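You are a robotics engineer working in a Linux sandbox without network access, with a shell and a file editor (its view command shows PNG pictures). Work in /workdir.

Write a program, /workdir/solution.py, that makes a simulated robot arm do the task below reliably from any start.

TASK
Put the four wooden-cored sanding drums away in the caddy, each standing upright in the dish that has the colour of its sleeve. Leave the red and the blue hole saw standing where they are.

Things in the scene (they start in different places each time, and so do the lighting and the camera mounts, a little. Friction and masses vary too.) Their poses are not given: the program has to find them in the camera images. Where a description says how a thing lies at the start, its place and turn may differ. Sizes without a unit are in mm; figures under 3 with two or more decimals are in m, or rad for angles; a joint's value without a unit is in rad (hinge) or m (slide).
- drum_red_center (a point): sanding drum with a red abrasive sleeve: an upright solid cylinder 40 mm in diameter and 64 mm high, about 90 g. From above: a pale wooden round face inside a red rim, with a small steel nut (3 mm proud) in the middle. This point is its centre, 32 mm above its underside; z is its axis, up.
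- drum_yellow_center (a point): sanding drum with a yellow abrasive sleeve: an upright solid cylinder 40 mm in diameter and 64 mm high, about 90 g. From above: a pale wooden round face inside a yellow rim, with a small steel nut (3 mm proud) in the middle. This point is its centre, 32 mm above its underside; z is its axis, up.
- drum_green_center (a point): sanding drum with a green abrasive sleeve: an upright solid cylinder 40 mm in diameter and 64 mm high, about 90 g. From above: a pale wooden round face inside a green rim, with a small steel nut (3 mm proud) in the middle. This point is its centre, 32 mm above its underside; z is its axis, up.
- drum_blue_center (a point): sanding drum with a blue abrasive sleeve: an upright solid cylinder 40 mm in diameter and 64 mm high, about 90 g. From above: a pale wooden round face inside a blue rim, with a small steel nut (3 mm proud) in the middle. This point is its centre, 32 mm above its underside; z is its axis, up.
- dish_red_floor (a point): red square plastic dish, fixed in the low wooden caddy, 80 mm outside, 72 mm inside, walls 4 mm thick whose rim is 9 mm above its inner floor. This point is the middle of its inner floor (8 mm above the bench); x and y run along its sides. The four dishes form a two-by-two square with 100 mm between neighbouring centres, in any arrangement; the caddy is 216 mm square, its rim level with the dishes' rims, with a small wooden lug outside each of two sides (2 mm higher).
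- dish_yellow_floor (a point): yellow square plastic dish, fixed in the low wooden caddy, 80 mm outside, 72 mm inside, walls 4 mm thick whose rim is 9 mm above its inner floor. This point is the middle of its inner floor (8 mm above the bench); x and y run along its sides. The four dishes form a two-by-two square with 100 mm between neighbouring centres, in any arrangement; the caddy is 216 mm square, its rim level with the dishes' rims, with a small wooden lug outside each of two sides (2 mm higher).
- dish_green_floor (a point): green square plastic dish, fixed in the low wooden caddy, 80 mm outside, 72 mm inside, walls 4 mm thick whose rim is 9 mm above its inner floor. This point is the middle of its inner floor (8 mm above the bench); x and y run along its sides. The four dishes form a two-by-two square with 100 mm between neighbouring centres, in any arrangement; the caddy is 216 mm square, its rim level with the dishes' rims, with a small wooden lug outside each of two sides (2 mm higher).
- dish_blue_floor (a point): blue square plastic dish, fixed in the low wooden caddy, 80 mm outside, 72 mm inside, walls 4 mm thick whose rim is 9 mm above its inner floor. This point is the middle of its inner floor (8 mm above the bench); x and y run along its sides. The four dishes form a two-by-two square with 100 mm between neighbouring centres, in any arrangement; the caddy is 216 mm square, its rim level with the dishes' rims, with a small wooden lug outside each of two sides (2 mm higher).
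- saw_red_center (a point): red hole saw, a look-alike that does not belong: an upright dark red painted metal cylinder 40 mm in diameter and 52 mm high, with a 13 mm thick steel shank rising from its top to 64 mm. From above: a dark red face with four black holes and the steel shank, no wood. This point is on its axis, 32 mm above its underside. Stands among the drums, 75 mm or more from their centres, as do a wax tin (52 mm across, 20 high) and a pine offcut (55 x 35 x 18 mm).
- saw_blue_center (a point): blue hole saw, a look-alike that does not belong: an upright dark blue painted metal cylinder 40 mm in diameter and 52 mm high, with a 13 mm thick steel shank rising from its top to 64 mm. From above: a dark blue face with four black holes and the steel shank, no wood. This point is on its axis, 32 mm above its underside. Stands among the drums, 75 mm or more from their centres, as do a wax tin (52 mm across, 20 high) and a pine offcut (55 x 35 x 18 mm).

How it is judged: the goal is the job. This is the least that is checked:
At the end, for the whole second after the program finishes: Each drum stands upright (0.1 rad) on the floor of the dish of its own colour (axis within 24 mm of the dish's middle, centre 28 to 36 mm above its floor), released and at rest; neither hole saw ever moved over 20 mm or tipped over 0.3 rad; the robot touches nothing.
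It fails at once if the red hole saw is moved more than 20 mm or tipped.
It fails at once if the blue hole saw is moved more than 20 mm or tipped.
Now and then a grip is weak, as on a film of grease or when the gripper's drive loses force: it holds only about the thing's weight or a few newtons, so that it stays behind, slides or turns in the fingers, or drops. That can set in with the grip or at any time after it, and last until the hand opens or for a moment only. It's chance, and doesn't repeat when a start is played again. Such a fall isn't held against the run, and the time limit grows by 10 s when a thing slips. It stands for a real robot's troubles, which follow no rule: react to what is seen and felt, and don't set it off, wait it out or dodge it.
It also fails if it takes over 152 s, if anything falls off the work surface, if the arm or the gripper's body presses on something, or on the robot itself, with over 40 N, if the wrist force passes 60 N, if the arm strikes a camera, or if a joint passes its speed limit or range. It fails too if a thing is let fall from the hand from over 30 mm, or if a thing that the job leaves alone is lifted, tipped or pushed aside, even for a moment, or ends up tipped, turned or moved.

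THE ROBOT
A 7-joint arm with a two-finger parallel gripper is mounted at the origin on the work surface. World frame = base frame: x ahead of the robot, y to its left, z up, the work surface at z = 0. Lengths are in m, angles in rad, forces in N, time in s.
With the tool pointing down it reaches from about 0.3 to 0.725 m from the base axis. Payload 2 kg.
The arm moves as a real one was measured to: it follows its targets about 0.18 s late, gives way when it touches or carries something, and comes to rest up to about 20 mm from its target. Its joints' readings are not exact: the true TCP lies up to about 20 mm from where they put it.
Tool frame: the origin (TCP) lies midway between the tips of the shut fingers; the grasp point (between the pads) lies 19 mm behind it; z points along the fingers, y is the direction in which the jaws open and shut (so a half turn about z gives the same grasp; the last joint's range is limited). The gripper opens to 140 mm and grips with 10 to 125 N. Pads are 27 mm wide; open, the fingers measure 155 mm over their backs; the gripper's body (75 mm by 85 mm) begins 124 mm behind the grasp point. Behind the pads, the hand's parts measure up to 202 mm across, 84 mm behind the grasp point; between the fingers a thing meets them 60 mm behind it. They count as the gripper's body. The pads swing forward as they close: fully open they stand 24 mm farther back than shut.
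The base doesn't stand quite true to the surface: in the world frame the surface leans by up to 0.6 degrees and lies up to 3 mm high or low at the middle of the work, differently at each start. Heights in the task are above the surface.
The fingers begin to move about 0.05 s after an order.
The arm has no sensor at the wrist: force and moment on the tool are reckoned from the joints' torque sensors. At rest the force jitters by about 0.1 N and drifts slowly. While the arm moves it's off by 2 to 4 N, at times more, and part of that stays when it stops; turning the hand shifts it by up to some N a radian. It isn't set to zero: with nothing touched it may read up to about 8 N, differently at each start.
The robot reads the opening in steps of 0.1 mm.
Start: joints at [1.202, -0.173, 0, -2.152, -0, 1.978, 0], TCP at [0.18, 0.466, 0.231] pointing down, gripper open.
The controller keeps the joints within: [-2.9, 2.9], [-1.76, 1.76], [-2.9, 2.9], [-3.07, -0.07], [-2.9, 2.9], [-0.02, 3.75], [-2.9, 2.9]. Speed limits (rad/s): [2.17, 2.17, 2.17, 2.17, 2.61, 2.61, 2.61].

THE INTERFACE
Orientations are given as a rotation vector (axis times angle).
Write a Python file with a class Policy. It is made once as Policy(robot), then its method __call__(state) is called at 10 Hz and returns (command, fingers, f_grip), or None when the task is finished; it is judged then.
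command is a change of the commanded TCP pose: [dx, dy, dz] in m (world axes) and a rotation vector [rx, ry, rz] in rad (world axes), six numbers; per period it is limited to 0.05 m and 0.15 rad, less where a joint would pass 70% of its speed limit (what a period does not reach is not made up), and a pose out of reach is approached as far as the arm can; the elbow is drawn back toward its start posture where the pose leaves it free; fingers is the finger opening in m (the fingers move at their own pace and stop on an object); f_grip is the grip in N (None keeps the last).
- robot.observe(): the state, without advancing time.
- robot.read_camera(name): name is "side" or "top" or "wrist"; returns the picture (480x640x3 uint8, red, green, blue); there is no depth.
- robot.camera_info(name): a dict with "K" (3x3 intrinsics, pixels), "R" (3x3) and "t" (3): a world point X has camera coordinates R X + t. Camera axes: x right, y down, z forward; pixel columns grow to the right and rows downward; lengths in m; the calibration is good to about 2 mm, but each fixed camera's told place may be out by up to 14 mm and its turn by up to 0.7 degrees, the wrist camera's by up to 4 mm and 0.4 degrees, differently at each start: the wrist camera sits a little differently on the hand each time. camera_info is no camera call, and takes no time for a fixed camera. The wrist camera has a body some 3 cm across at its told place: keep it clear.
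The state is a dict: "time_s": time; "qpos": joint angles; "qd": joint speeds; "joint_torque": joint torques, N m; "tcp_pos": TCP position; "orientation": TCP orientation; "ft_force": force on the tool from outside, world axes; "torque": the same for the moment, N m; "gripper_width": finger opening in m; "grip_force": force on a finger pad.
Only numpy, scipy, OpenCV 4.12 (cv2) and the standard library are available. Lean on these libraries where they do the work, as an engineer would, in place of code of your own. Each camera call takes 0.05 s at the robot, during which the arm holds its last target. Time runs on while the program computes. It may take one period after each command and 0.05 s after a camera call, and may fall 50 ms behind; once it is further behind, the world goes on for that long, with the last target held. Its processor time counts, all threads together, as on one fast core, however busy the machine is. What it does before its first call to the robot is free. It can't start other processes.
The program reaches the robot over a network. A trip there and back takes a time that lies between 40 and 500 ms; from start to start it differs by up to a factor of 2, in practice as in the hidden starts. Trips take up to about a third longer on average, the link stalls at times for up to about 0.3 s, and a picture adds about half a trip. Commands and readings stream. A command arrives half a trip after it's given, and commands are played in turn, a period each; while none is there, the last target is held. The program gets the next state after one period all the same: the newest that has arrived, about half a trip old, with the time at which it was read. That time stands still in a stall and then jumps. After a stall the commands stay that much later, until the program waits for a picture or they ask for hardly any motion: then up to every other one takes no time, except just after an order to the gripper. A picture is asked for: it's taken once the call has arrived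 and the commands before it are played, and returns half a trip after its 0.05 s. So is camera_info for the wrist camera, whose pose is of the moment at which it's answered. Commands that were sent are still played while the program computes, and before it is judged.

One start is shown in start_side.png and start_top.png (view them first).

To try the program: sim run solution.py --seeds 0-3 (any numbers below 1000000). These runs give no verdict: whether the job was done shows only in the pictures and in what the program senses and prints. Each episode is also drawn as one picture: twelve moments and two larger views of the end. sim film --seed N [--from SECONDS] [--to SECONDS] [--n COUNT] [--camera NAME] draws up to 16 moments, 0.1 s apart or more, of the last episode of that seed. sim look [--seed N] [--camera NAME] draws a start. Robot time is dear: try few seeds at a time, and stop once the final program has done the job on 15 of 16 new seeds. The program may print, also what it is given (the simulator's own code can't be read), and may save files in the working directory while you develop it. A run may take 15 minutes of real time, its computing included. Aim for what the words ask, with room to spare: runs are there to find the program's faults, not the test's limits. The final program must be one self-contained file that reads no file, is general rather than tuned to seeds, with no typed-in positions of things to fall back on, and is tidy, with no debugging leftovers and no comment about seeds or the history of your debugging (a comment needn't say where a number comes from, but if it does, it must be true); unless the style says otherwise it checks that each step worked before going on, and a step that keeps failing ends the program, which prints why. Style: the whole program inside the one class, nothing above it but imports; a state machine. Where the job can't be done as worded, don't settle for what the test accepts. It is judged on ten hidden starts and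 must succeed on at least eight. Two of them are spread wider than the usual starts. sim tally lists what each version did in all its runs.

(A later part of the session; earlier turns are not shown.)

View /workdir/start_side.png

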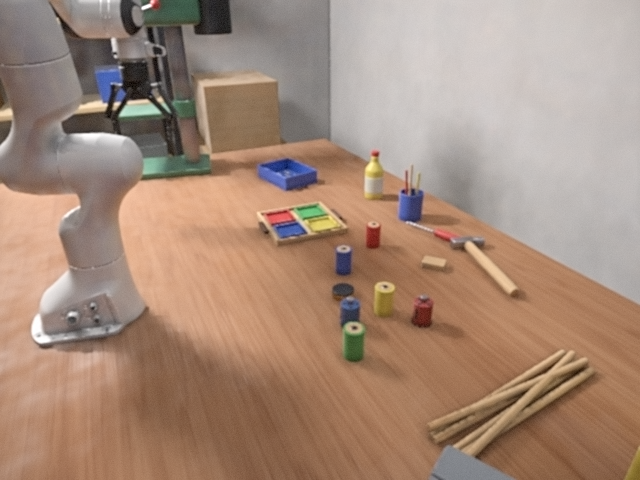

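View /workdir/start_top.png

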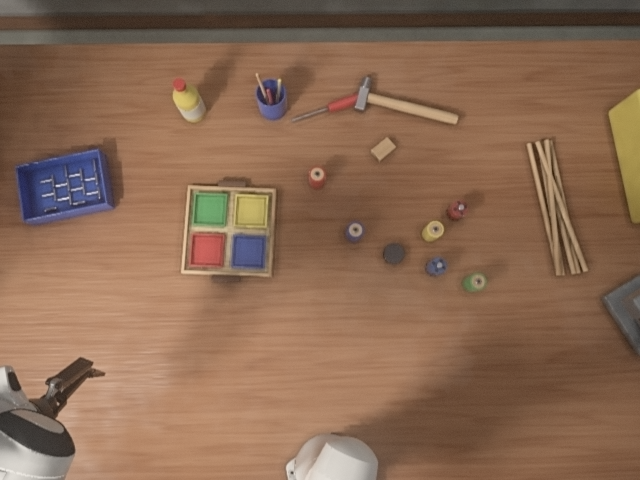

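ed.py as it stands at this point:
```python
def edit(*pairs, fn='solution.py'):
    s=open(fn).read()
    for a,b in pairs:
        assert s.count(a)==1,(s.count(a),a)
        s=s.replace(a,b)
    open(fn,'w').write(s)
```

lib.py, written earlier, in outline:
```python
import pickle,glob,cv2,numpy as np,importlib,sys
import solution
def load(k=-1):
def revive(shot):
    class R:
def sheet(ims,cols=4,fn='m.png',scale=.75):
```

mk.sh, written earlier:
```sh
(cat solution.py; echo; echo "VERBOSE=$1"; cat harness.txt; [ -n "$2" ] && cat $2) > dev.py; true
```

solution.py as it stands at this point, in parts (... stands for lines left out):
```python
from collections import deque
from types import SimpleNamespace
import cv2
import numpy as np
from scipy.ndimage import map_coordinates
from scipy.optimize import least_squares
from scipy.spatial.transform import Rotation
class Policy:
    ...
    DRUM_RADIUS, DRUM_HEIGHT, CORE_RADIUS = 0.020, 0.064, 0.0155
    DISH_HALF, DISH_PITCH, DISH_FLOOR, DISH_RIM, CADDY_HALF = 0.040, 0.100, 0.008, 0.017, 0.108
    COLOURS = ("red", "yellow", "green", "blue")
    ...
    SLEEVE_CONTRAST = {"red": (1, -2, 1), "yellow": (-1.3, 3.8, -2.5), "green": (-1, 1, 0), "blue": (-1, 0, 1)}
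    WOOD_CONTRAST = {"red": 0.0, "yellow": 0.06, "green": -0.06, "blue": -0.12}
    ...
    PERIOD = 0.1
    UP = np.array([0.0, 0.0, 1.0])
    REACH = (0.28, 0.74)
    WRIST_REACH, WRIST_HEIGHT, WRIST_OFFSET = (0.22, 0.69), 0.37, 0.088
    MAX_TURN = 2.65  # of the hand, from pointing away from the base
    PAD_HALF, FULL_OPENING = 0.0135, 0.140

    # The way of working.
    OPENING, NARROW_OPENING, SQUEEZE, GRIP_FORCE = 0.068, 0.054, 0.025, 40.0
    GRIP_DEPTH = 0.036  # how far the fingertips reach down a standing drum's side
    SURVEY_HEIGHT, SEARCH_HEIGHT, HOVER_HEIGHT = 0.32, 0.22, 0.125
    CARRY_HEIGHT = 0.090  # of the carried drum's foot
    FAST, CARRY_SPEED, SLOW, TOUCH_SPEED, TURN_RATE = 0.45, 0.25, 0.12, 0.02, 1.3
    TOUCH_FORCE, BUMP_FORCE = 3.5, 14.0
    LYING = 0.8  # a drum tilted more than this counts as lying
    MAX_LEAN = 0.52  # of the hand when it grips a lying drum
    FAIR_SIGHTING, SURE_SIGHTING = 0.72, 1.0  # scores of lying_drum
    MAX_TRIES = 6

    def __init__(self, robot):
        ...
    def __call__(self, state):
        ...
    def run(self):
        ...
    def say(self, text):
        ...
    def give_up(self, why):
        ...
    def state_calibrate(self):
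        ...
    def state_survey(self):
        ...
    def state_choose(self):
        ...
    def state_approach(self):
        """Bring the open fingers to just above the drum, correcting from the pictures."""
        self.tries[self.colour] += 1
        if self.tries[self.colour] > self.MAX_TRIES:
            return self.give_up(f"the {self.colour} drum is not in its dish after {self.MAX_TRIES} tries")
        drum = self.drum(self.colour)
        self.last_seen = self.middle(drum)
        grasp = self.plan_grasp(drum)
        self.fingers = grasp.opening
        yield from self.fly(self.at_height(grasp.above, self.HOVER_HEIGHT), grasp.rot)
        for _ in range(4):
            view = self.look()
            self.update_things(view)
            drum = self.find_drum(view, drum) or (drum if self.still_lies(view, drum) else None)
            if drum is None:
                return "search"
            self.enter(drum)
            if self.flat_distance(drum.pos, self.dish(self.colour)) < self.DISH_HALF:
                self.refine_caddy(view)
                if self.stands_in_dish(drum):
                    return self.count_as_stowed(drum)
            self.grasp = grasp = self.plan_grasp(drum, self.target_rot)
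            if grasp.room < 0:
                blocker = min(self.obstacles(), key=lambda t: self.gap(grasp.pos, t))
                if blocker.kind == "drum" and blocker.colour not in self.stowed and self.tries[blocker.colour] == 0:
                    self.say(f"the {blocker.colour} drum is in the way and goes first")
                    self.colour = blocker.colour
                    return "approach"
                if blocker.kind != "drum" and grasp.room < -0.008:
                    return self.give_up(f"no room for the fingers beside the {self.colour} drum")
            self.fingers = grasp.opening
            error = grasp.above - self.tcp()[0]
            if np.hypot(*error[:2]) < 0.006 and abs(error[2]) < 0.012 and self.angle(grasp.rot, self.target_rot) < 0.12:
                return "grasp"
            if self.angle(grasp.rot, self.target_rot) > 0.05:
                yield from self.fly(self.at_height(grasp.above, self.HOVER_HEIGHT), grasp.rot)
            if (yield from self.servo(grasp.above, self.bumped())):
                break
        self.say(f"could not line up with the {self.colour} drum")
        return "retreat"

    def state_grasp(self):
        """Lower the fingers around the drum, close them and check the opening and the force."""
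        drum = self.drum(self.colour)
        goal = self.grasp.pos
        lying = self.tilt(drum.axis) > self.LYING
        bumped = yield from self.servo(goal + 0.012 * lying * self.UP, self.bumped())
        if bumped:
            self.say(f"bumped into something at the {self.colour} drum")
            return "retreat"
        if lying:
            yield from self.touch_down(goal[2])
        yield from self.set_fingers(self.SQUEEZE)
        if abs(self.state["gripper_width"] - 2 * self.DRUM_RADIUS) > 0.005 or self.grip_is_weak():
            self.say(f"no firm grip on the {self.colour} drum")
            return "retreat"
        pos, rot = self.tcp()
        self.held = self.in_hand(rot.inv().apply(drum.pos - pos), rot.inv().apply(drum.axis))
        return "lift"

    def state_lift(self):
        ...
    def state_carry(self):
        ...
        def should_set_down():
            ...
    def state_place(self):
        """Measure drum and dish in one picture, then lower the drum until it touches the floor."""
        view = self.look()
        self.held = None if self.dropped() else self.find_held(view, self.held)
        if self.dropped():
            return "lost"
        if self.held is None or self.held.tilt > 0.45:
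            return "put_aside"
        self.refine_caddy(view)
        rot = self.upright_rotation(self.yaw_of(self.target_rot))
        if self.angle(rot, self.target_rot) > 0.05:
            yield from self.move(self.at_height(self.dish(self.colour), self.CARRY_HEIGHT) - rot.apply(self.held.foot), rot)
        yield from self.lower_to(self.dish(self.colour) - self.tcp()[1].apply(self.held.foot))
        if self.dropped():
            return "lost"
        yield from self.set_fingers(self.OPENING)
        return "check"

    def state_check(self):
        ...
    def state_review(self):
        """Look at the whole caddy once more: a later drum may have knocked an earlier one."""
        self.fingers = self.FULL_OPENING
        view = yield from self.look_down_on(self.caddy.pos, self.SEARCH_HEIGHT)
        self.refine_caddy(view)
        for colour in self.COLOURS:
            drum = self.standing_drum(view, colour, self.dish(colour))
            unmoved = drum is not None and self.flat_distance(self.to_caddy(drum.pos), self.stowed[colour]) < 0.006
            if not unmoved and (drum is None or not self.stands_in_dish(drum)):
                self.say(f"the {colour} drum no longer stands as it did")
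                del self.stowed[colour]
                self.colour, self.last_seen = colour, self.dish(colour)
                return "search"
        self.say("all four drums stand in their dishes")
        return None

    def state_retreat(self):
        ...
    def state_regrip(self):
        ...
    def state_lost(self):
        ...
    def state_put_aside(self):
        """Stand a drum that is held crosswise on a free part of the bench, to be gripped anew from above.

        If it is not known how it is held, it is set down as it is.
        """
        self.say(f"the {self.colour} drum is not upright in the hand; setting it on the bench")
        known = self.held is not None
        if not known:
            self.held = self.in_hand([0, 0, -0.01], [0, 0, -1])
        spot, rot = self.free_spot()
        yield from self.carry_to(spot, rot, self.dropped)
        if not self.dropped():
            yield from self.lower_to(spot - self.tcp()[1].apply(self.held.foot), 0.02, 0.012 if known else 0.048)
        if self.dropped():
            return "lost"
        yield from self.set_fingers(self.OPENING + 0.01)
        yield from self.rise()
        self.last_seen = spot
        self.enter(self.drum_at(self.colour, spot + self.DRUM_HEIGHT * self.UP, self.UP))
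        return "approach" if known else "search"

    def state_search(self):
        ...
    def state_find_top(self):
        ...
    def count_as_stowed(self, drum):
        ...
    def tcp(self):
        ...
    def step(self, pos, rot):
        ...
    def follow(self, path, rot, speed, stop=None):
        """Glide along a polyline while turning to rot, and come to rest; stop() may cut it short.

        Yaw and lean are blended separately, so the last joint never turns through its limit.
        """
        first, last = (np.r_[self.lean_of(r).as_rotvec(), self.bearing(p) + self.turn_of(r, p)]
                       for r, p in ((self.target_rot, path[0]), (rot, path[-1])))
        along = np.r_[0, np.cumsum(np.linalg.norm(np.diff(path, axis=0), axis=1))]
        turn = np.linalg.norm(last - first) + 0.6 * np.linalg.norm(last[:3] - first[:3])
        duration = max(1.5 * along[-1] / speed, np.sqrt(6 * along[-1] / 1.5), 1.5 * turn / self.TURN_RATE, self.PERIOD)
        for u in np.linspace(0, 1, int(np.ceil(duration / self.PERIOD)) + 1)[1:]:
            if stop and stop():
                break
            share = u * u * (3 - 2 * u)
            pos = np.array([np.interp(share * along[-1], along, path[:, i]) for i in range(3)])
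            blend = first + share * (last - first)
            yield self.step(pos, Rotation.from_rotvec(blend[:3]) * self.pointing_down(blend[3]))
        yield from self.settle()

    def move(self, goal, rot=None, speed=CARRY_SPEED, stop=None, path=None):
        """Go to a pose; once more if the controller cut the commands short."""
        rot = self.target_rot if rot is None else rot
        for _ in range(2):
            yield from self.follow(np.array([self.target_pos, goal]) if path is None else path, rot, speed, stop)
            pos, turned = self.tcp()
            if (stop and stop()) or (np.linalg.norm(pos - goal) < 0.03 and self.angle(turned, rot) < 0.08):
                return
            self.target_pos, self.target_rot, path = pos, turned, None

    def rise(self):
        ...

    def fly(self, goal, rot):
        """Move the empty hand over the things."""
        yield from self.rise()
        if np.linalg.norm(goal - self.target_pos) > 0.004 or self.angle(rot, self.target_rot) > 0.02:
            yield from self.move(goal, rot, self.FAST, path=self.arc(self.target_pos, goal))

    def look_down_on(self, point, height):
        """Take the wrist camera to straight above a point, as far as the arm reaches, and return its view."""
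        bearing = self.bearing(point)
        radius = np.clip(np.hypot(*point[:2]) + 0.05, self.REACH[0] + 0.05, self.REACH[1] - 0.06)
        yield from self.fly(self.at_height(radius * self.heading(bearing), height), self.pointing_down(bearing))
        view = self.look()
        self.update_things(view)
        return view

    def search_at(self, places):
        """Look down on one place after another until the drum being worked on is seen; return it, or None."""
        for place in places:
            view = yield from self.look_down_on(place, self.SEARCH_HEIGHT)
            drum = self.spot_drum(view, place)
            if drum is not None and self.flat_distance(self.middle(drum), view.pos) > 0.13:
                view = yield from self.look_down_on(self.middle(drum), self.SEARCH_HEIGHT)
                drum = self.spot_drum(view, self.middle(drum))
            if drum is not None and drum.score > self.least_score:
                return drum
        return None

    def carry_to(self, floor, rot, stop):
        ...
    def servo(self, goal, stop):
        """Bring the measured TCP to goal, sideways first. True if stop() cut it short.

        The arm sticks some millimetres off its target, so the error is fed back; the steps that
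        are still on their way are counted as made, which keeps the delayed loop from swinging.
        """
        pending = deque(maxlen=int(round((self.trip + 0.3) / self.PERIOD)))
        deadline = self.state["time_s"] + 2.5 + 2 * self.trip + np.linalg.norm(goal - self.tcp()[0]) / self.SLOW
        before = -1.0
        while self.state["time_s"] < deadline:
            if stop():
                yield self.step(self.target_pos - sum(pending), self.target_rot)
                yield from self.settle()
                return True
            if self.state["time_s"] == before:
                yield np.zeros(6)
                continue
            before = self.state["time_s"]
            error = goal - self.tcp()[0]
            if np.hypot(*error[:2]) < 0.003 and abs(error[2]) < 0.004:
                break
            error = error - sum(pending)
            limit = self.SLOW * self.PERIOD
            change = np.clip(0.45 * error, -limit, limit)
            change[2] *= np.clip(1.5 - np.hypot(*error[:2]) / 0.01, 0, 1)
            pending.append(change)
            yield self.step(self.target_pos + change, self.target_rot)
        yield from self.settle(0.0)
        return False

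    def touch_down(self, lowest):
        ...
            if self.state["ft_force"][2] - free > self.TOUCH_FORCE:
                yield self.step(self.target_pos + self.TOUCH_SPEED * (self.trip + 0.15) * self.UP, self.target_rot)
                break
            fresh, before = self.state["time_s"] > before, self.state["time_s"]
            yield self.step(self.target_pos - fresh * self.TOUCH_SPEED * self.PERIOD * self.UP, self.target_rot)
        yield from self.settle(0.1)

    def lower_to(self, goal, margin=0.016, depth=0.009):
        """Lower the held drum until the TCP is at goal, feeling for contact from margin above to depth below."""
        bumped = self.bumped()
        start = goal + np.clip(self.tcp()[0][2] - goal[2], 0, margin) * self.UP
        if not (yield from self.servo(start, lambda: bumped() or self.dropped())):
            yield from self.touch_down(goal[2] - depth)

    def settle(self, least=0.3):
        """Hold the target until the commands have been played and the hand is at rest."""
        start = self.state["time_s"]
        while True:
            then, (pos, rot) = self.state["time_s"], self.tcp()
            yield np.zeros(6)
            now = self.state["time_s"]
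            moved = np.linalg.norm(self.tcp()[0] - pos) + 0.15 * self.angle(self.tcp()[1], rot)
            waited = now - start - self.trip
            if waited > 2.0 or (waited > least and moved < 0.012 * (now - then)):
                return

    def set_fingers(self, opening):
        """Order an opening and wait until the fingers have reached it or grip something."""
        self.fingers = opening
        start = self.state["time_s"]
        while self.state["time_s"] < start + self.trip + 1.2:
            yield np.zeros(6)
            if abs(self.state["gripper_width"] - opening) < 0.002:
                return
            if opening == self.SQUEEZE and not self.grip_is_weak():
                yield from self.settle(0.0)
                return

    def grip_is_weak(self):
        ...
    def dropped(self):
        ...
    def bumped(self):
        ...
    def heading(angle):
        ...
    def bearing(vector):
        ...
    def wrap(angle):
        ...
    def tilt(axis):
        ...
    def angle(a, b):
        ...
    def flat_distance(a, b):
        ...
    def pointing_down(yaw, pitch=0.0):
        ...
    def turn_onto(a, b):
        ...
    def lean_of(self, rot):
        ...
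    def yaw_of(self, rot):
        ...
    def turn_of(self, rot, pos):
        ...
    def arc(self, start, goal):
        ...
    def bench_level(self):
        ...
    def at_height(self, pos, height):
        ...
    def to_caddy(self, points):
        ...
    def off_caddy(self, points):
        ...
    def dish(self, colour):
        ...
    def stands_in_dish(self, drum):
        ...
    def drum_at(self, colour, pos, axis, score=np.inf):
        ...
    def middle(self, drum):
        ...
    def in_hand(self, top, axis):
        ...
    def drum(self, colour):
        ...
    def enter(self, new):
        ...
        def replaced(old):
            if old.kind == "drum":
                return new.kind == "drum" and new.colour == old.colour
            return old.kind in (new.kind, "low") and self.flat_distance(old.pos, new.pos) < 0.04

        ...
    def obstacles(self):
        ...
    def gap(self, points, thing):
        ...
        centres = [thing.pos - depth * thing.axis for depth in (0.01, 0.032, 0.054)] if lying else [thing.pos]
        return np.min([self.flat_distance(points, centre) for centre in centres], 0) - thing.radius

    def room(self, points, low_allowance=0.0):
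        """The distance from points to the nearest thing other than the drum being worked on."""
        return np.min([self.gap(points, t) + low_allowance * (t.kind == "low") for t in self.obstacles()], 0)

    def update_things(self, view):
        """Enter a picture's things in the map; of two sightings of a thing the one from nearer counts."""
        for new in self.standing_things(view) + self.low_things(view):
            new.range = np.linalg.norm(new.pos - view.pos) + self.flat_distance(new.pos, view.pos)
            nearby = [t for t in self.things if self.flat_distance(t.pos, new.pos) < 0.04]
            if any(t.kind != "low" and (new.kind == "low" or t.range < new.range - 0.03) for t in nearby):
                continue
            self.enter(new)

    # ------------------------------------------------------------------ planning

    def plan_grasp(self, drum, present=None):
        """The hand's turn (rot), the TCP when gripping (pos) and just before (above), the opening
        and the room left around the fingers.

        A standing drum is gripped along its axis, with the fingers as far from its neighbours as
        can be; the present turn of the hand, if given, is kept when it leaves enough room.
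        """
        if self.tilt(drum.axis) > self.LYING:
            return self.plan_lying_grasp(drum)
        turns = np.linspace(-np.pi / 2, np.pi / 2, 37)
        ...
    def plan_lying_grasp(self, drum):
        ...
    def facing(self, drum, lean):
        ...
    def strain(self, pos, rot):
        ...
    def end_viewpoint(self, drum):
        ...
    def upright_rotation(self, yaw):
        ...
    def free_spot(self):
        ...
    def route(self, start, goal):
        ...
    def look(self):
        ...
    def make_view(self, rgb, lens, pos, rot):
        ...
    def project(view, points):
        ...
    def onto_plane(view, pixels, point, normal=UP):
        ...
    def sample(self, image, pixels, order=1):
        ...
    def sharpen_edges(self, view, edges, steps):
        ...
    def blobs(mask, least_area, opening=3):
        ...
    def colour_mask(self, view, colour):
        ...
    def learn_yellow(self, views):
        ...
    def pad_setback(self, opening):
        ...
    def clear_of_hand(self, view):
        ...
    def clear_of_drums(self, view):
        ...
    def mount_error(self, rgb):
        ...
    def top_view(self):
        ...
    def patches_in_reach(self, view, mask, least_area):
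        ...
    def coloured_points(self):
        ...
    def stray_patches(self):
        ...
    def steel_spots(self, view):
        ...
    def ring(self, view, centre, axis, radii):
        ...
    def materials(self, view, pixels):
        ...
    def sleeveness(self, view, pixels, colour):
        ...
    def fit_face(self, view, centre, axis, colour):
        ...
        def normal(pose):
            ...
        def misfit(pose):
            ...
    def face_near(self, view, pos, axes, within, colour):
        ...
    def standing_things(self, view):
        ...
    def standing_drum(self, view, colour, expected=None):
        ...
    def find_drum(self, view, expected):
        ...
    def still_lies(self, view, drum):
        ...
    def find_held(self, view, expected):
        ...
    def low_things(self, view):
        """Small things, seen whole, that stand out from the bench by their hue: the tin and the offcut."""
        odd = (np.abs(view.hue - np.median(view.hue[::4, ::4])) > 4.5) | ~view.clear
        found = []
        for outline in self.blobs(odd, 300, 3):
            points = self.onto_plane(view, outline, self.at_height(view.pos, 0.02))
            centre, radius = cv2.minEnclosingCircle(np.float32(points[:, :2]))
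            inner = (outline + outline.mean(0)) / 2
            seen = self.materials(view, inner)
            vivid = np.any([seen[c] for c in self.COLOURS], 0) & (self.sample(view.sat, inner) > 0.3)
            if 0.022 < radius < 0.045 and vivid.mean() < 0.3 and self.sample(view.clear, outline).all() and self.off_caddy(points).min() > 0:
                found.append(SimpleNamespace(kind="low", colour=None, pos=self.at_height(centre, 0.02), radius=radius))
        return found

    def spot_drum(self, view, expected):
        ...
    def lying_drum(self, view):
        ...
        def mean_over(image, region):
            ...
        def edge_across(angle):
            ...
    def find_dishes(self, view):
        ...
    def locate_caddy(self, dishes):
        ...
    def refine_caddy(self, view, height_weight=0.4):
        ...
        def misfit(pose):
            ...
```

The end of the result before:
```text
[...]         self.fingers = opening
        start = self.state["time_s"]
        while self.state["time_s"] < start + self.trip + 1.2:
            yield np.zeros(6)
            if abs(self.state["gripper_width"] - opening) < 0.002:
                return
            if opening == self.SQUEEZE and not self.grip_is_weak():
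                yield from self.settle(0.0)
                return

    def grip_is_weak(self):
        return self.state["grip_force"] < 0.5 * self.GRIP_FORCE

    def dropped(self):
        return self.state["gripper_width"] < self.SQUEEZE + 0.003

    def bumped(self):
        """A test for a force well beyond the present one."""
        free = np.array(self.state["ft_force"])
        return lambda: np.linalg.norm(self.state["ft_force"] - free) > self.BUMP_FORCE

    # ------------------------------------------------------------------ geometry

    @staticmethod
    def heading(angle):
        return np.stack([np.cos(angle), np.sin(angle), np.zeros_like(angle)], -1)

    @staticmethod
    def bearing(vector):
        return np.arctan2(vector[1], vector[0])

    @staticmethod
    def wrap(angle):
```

```bash
cd /workdir; python3 - <<'E'
from ed import edit
s=open('solution.py').read()
def between(a,b,new):
    global s
    i=s.index(a); j=s.index(b,i); s=s[:i]+new+s[j:]
between("    def lower_to(","    def settle(",'''    def lower_to(self, goal, margin=0.016, depth=0.009):
        """Lower the held drum until the TCP is at goal, feeling for contact from margin above to depth below.

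        True if it got down there.
        """
        bumped = self.bumped()
        start = goal + np.clip(self.tcp()[0][2] - goal[2], 0, margin) * self.UP
        yield from self.servo(start, lambda: bumped() or self.dropped())
        yield from self.touch_down(goal[2] - depth)
        if self.tcp()[0][2] > goal[2] + 0.010:  # an early contact may have been noise
            yield from self.touch_down(goal[2] - depth)
        return self.tcp()[0][2] < goal[2] + 0.020

''')
between("    def update_things(","    # ------------------------------------------------------------------ planning",'''    def update_things(self, view):
        """Enter a picture's things in the map; of two sightings of a thing the one from nearer counts."""
        for new in self.standing_things(view) + self.low_things(view):
            new.range = np.linalg.norm(new.pos - view.pos) + self.flat_distance(new.pos, view.pos)
            nearby = [t for t in self.things if self.flat_distance(t.pos, new.pos) < 0.04]
            same = [t for t in nearby if (t.kind, t.colour) == (new.kind, new.colour)]
            if any(t.range < new.range - 0.03 for t in same):
                continue
            if new.kind != "drum" and any(t.kind not in (new.kind, "low") for t in nearby):
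                continue
            known = any((t.kind, t.colour) == (new.kind, new.colour) for t in self.things)
            if new.kind == "saw" and known and not same and self.colour is not None:
                continue  # saws stay where the survey saw them; this is a glint on something else
            self.enter(new)

''')
open('solution.py','w').write(s)
edit(
('''            return old.kind in (new.kind, "low") and self.flat_distance(old.pos, new.pos) < 0.04
''','''            if new.kind == "drum" and self.colour is not None:
                return False  # a drum that was dropped may well be this close to something
            return self.flat_distance(old.pos, new.pos) < 0.04
'''),
("and self.off_caddy(points).min() > 0:","and self.off_caddy(points.mean(0)) > 0.025:"),
('''sideways first. True if stop() cut it short.''','''sideways first. True if it got there; stop() may cut it short.'''),
('''                yield from self.settle()
                return True
''','''                yield from self.settle()
                return False
'''),
('''        yield from self.settle(0.0)
        return False
''','''        yield from self.settle(0.0)
        return np.abs(goal - self.tcp()[0]).max() < 0.008
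'''),
("            if (yield from self.servo(grasp.above, self.bumped())):","            if not (yield from self.servo(grasp.above, self.bumped())):"),
('''        bumped = yield from self.servo(goal + 0.012 * lying * self.UP, self.bumped())
        if bumped:
            self.say(f"bumped into something at the {self.colour} drum")
''','''        if not (yield from self.servo(goal + 0.016 * lying * self.UP, self.bumped())):
            self.say(f"could not get the fingers down around the {self.colour} drum")
'''),
('''        yield from self.lower_to(self.dish(self.colour) - self.tcp()[1].apply(self.held.foot))
        if self.dropped():
            return "lost"
''','''        down = yield from self.lower_to(self.dish(self.colour) - self.tcp()[1].apply(self.held.foot))
        if self.dropped():
            return "lost"
        if not down:
            yield from self.rise()
            return "put_aside"
'''),
('''the {self.colour} drum is not upright in the hand; setting it on the bench''','''standing the {self.colour} drum on a free part of the bench'''),
('''Stand a drum that is held crosswise on a free part of the bench, to be gripped anew from above.''','''Stand a drum that cannot go to its dish as it is held on the bench, to be gripped anew from above.'''),
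('''    def look_down_on(self, point, height):''','''    def look_down_on(self, point):'''),
("self.at_height(radius * self.heading(bearing), height), self","self.at_height(radius * self.heading(bearing), self.SEARCH_HEIGHT), self"),
("self.look_down_on(self.caddy.pos, self.SEARCH_HEIGHT)","self.look_down_on(self.caddy.pos)"),
("self.look_down_on(place, self.SEARCH_HEIGHT)","self.look_down_on(place)"),
("self.look_down_on(self.middle(drum), self.SEARCH_HEIGHT)","self.look_down_on(self.middle(drum))"),
)
E
cat > drop.txt <<'E'

H=Policy
class Policy(H):
    """dev only: one forced drop near the caddy, one faked weak reading mid-carry"""
    opened=0; done=(); fake=False; faked=False; t0=None
    def __call__(s, st):
        if s.name=='carry' and not s.faked and s.colour=='green':
            s.t0=s.t0 or st['time_s']
            if st['time_s']>s.t0+1.0: s.fake=s.faked=True; print('FAKE WEAK',st['time_s'])
        if s.fingers>0.03: s.fake=False
        if s.fake: st=dict(st,grip_force=min(st['grip_force'],8.))
        out=super().__call__(st)
        if out is None: return None
        if s.name=='carry' and not s.done:
            k=int(s.mount_pos[0]*1e6)
            if s.colour==('blue','red')[int(s.trip0*1e4)%2] and s.flat_distance(s.tcp()[0],s.dish(s.colour))<(0.06,0.08,0.11)[k%3]:
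                s.done+=(s.colour,); s.opened=4; print('FORCED DROP',st['time_s'])
        if s.opened:
            s.opened-=1; return out[0],0.05,out[2]
        return out
    @property
    def trip0(s): return abs(s.mount_pos[1])*100
E
sh mk.sh 0 drop.txt; sim run dev.py --seeds 13-16 | grep -v "touch:\|in dish True"
```

```text
seed 13: ran (136.63 s, 1.07 s of it while the program computed)
  peaks (forces smoothed over 0.04 s; joint_speed as a share of its limit): {'wrist_N': 6.85, 'joint_speed': 0.54}
  printed:
    mount err [0.     0.002  0.0055] trip 0.11
        yellow 38.922424 ['d', 's', 'l', 's', 'd', 'd', 'd', 'l'] level 0.011
    FORCED DROP 18.8083
      19.7 s: the blue drum slipped out of the fingers
        lying (np.float32(1.573774), array([0.6056, 0.2032, 0.0409]), array([ 0.766 , -0.6428, -0.    ]))
      21.3 s: the blue drum lies on its side
      34.4 s: standing the blue drum on a free part of the bench
      62.0 s: the blue drum stands in its dish
    FAKE WEAK 72.2167
      73.0 s: the green drum is not held firmly; setting it down
      92.8 s: the green drum stands in its dish
     113.2 s: the yellow drum stands in its dish
        caddy False [0.5726 0.2386 0.022 ] [0. 0. 0.]
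     132.9 s: the red drum stands in its dish
     135.0 s: all four drums stand in their dishes
    data/run_1799223614.77.pkl
seed 14: ran (131.67 s, 1.02 s of it while the program computed)
  peaks (forces smoothed over 0.04 s; joint_speed as a share of its limit): {'wrist_N': 7.4, 'joint_speed': 0.71}
  printed:
    mount err [-0.0023  0.0003  0.0037] trip 0.11
        yellow 37.824074 ['d', 'l', 'd', 'l', 'l', 's', 'd', 's', 'd'] level 0.008
      25.6 s: the blue drum stands in its dish
      42.1 s: the yellow drum stands in its dish
    FORCED DROP 53.125
      54.0 s: the red drum slipped out of the fingers
        lying (np.float32(1.2337527), array([0.5386, 0.0636, 0.0344]), array([-0.9397, -0.342 , -0.    ]))
      55.8 s: the red drum lies on its side
      66.3 s: standing the red drum on a free part of the bench
      95.5 s: the red drum stands in its dish
    FAKE WEAK 105.8
     106.9 s: the green drum is not held firmly; setting it down
     127.7 s: the green drum stands in its dish
     130.2 s: all four drums stand in their dishes
    data/run_1799223616.36.pkl
seed 15: stopped at 152.01 s: out of time (152.01 s, 1.48 s of it while the program computed)
  peaks (forces smoothed over 0.04 s; joint_speed as a share of its limit): {'wrist_N': 6.94, 'joint_speed': 0.59}
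  printed:
    mount err [-0.0003 -0.0043  0.0057] trip 0.17
        yellow 42.092712 ['s', 'd', 's', 'l', 'd', 'd', 'd', 'l'] level 0.015
    FORCED DROP 19.9417
      20.8 s: the red drum slipped out of the fingers
        lying (np.float32(1.6), array([0.5948, 0.3088, 0.0454]), array([0.342 , 0.9397, 0.    ]))
        lying (np.float32(1.6), array([0.5951, 0.3082, 0.0454]), array([0.342 , 0.9397, 0.    ]))
      24.7 s: the red drum lies on its side
      48.4 s: standing the red drum on a free part of the bench
      68.4 s: the red drum is not held firmly; setting it down
      86.9 s: the red drum stands in its dish
    FAKE WEAK 98.0833
      99.0 s: the green drum is not held firmly; setting it down
     122.4 s: the green drum stands in its dish
     144.0 s: the blue drum stands in its dish
    data/run_1799223646.29.pkl
seed 16: ran (141.71 s, 1.15 s of it while the program computed)
  peaks (forces smoothed over 0.04 s; joint_speed as a share of its limit): {'wrist_N': 7.33, 'joint_speed': 0.47}
  printed:
    mount err [-0.0027 -0.001   0.005 ] trip 0.14
        yellow 42.68682 ['s', 'l', 's', 'd', 'd', 'd', 'd', 's', 'l'] level 0.014
    FAKE WEAK 17.5917
      18.3 s: the green drum is not held firmly; setting it down
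      39.5 s: the green drum stands in its dish
      59.6 s: the yellow drum stands in its dish
    FORCED DROP 71.725
      72.6 s: the red drum slipped out of the fingers
        lying (np.float32(0.98582375), array([0.6102, 0.1417, 0.0401]), array([ 0.9848, -0.1736, -0.    ]))
      74.6 s: the red drum lies on its side
        in dish False [0.0327 0.0152 0.0247] tilt 1.520
        in dish False [0.0326 0.0153 0.0249] tilt 1.521
      89.7 s: standing the red drum on a free part of the bench
     118.1 s: the red drum stands in its dish
     138.1 s: the blue drum stands in its dish
     140.2 s: all four drums stand in their dishes
    data/run_1799223617.06.pkl
seed 13 drawn, picture: /workdir/pics/film_27_13.png
seed 14 drawn, picture: /workdir/pics/film_27_14.png
seed 15 drawn, picture: /workdir/pics/film_27_15.png
seed 16 drawn, picture: /workdir/pics/film_27_16.png
4 run
```

```bash
cd /workdir; cat > an17.py <<'E'
from lib import *
from scipy.spatial.transform import Rotation as Rot
for f in sorted(glob.glob('data/run*'))[-int(sys.argv[1]):]:
    log,sh=pickle.load(open(f,'rb'))
    E=np.array([s['attrs']['state']['tcp_pos']-s['attrs']['target_pos'] for s in sh]); A=[(Rot.from_rotvec(s['attrs']['state']['orientation'])*s['attrs']['target_rot'].inv()).magnitude() for s in sh]
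    qd=np.array([abs(st['qd']) for n,st,_,_ in log])/[2.17,2.17,2.17,2.17,2.61,2.61,2.61]; q=np.array([st['qpos'] for n,st,_,_ in log])
    i,j=np.unravel_index(qd.argmax(),qd.shape)
    cz=min(st['tcp_pos'][2] for n,st,_,_ in log if n=='carry')
    print(f[-11:-4],'max off',(abs(E).max(0)*1e3).round(),'ang %.3f'%max(A),'qd %.2f j%d %s'%(qd.max(),j+1,log[i][0]),'carry z %.3f'%cz,'q7',q[:,6].min().round(1),q[:,6].max().round(1),'q4',q[:,3].min().round(1),q[:,3].max().round(1),'q6',q[:,5].min().round(1),q[:,5].max().round(1))
E
python3 an17.py 14
```

```text
2278.92 max off [9. 6. 5.] ang 0.047 qd 0.70 j7 find_top carry z 0.127 q7 -2.7 2.5 q4 -2.9 -1.6 q6 1.6 3.0
2308.79 max off [10.  9.  5.] ang 0.034 qd 0.63 j7 find_top carry z 0.118 q7 -2.3 1.6 q4 -2.9 -1.3 q6 1.7 2.6
2316.45 max off [9. 8. 6.] ang 0.032 qd 0.56 j7 find_top carry z 0.118 q7 -2.2 2.3 q4 -2.6 -1.4 q6 1.7 2.5
2661.07 max off [8. 7. 6.] ang 0.025 qd 0.47 j7 search carry z 0.122 q7 -0.0 1.0 q4 -2.7 -1.6 q6 1.7 2.4
2795.04 max off [9. 8. 8.] ang 0.033 qd 0.61 j7 find_top carry z 0.119 q7 -0.7 2.1 q4 -2.6 -1.5 q6 1.7 2.5
2903.16 max off [7. 9. 7.] ang 0.033 qd 0.69 j7 find_top carry z 0.114 q7 -2.1 2.3 q4 -2.8 -1.4 q6 1.6 2.5
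3129.72 max off [6. 6. 6.] ang 0.048 qd 0.70 j4 find_top carry z 0.121 q7 -1.0 1.1 q4 -2.8 -1.4 q6 1.8 2.8
3237.19 max off [8. 9. 5.] ang 0.027 qd 0.52 j7 review carry z 0.121 q7 -0.6 1.2 q4 -3.0 -1.5 q6 1.5 2.9
3251.18 max off [ 9. 18.  8.] ang 0.064 qd 0.66 j3 put_aside carry z 0.119 q7 -2.4 2.4 q4 -2.8 -1.4 q6 1.8 2.6
3272.96 max off [12. 17.  5.] ang 0.048 qd 0.71 j7 find_top carry z 0.120 q7 -1.6 1.3 q4 -2.8 -1.7 q6 1.5 2.6
3614.77 max off [ 9. 10.  7.] ang 0.032 qd 0.54 j7 review carry z 0.120 q7 -2.4 1.2 q4 -2.8 -1.2 q6 1.6 2.5
3616.36 max off [11.  7. 26.] ang 0.046 qd 0.71 j4 find_top carry z 0.116 q7 -1.6 1.1 q4 -3.0 -1.3 q6 1.7 3.1
3617.06 max off [8. 9. 8.] ang 0.030 qd 0.47 j7 find_top carry z 0.119 q7 -2.7 1.1 q4 -2.9 -1.0 q6 1.5 2.5
3646.29 max off [9. 8. 7.] ang 0.031 qd 0.59 j7 find_top carry z 0.119 q7 -1.6 2.5 q4 -2.7 -1.1 q6 1.5 2.6
```

```bash
cd /workdir; python3 - <<'E'
from ed import edit
s=open('solution.py').read()
i=s.index("        turn = np.linalg.norm(last - first)"); j=s.index("            pos = np.array([np.interp(share")
s=s[:i]+'''        lean, yaw = np.linalg.norm(last[:3] - first[:3]), last[3] - first[3]
        turn = max(abs(yaw), abs(yaw - self.bearing(path[-1]) + self.bearing(path[0])))
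        cruise = max(along[-1] / speed, turn / self.TURN_RATE) + 1.2 * lean / self.TURN_RATE
        periods = max(int(np.ceil(cruise / self.PERIOD)), 1)
        pace = np.convolve(np.ones(periods), np.ones(min(periods, 5)))  # speed up, cruise, slow down
        for share in np.cumsum(pace) / pace.sum():
            if stop and stop():
                break
'''+s[j:]
open('solution.py','w').write(s)
edit(("0.45, 0.25, 0.12, 0.02, 1.3","0.38, 0.22, 0.12, 0.02, 1.3"),
("np.linalg.norm(pos - goal) < 0.03 and self.angle(turned, rot) < 0.08","np.linalg.norm(pos - goal) < 0.018 and self.angle(turned, rot) < 0.06"))
E
sh mk.sh 0; sim run dev.py --seeds 100-103 | grep -v "stands in its"; python3 an17.py 4
```

```text
seed 100: ran (97.89 s, 0.79 s of it while the program computed)
  peaks (forces smoothed over 0.04 s; joint_speed as a share of its limit): {'wrist_N': 6.17, 'joint_speed': 0.45}
  printed:
    mount err [-0.003  -0.0008  0.0032] trip 0.14
        yellow 43.728264 ['s', 's', 'd', 'l', 'l', 'd', 'd', 'd'] level 0.010
        touch: 0.0082 above lowest, df 3.3
        in dish True [-0.0003 -0.0024  0.063 ] tilt 0.067
        touch: 0.0103 above lowest, df 4.8
        in dish True [ 0.0009 -0.0057  0.0657] tilt 0.032
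      55.2 s: the red drum is not held firmly; setting it down
        touch: 0.0049 above lowest, df -0.4
        touch: 0.0127 above lowest, df 4.9
        in dish True [-0.0005 -0.0021  0.0675] tilt 0.051
        touch: 0.0091 above lowest, df 5.3
        in dish True [ 0.0024 -0.0032  0.0644] tilt 0.035
      96.5 s: all four drums stand in their dishes
    data/run_1799223850.77.pkl
seed 101: ran (84.73 s, 1.07 s of it while the program computed)
  peaks (forces smoothed over 0.04 s; joint_speed as a share of its limit): {'wrist_N': 6.07, 'joint_speed': 0.46}
  printed:
    mount err [-0.0015  0.      0.0043] trip 0.17
        yellow 40.628754 ['d', 'l', 'l', 'd', 's', 'd', 'd', 's'] level 0.014
        touch: 0.0103 above lowest, df 4.9
        in dish True [ 0.0014 -0.0031  0.0663] tilt 0.069
        touch: 0.0056 above lowest, df 2.3
        in dish True [ 0.0029 -0.005   0.0557] tilt 0.040
        touch: 0.0149 above lowest, df 5.7
        in dish True [-0.0009 -0.0028  0.0698] tilt 0.063
        touch: 0.0110 above lowest, df 4.3
        in dish True [ 0.0029 -0.0035  0.0589] tilt 0.059
      83.1 s: all four drums stand in their dishes
    data/run_1799223811.61.pkl
seed 102: ran (93.69 s, 0.78 s of it while the program computed)
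  peaks (forces smoothed over 0.04 s; joint_speed as a share of its limit): {'wrist_N': 6.64, 'joint_speed': 0.46}
  printed:
    mount err [ 0.0008 -0.0005 -0.0013] trip 0.13
        yellow 43.41777 ['d', 'd', 'd', 's', 'd', 's', 'l'] level 0.015
        touch: 0.0101 above lowest, df 4.4
        in dish True [ 0.0036 -0.0042  0.064 ] tilt 0.037
        touch: 0.0136 above lowest, df 7.0
        in dish True [ 0.0046 -0.0038  0.0648] tilt 0.037
      51.1 s: no firm grip on the green drum
        touch: 0.0086 above lowest, df 5.6
        in dish True [ 0.0028 -0.0027  0.0652] tilt 0.031
        touch: 0.0153 above lowest, df 5.3
        in dish True [0.0003 0.0012 0.0711] tilt 0.051
      92.2 s: all four drums stand in their dishes
    data/run_1799223832.74.pkl
seed 103: ran (83.35 s, 0.96 s of it while the program computed)
  peaks (forces smoothed over 0.04 s; joint_speed as a share of its limit): {'wrist_N': 6.92, 'joint_speed': 0.43}
  printed:
    mount err [-0.0023  0.0013  0.0025] trip 0.18
        yellow 41.43815 ['d', 'd', 'd', 'd', 's', 's', 'l'] level 0.012
        touch: 0.0020 above lowest, df 1.6
        in dish True [ 0.0041 -0.0039  0.051 ] tilt 0.068
        touch: 0.0086 above lowest, df 4.2
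        in dish True [-0.0007 -0.0007  0.0687] tilt 0.069
        touch: 0.0139 above lowest, df 5.4
        in dish True [-0.0011 -0.0033  0.0699] tilt 0.053
        touch: 0.0103 above lowest, df 6.4
        in dish True [ 0.001  -0.0027  0.0665] tilt 0.056
      81.8 s: all four drums stand in their dishes
    data/run_1799223820.90.pkl
seed 100 drawn, picture: /workdir/pics/film_31_100.png
seed 101 drawn, picture: /workdir/pics/film_31_101.png
seed 102 drawn, picture: /workdir/pics/film_31_102.png
seed 103 drawn, picture: /workdir/pics/film_31_103.png
4 run
3811.61 max off [8. 7. 6.] ang 0.030 qd 0.46 j7 approach carry z 0.121 q7 -0.9 1.0 q4 -2.2 -1.2 q6 1.8 2.4
3820.90 max off [8. 5. 6.] ang 0.028 qd 0.43 j4 approach carry z 0.118 q7 -0.0 1.0 q4 -2.3 -1.4 q6 1.8 2.4
3832.74 max off [8. 8. 6.] ang 0.027 qd 0.46 j7 review carry z 0.121 q7 -0.3 1.1 q4 -2.6 -1.5 q6 1.8 2.5
3850.77 max off [9. 8. 6.] ang 0.026 qd 0.45 j7 review carry z 0.118 q7 -0.0 1.0 q4 -2.6 -1.6 q6 1.8 2.5
```

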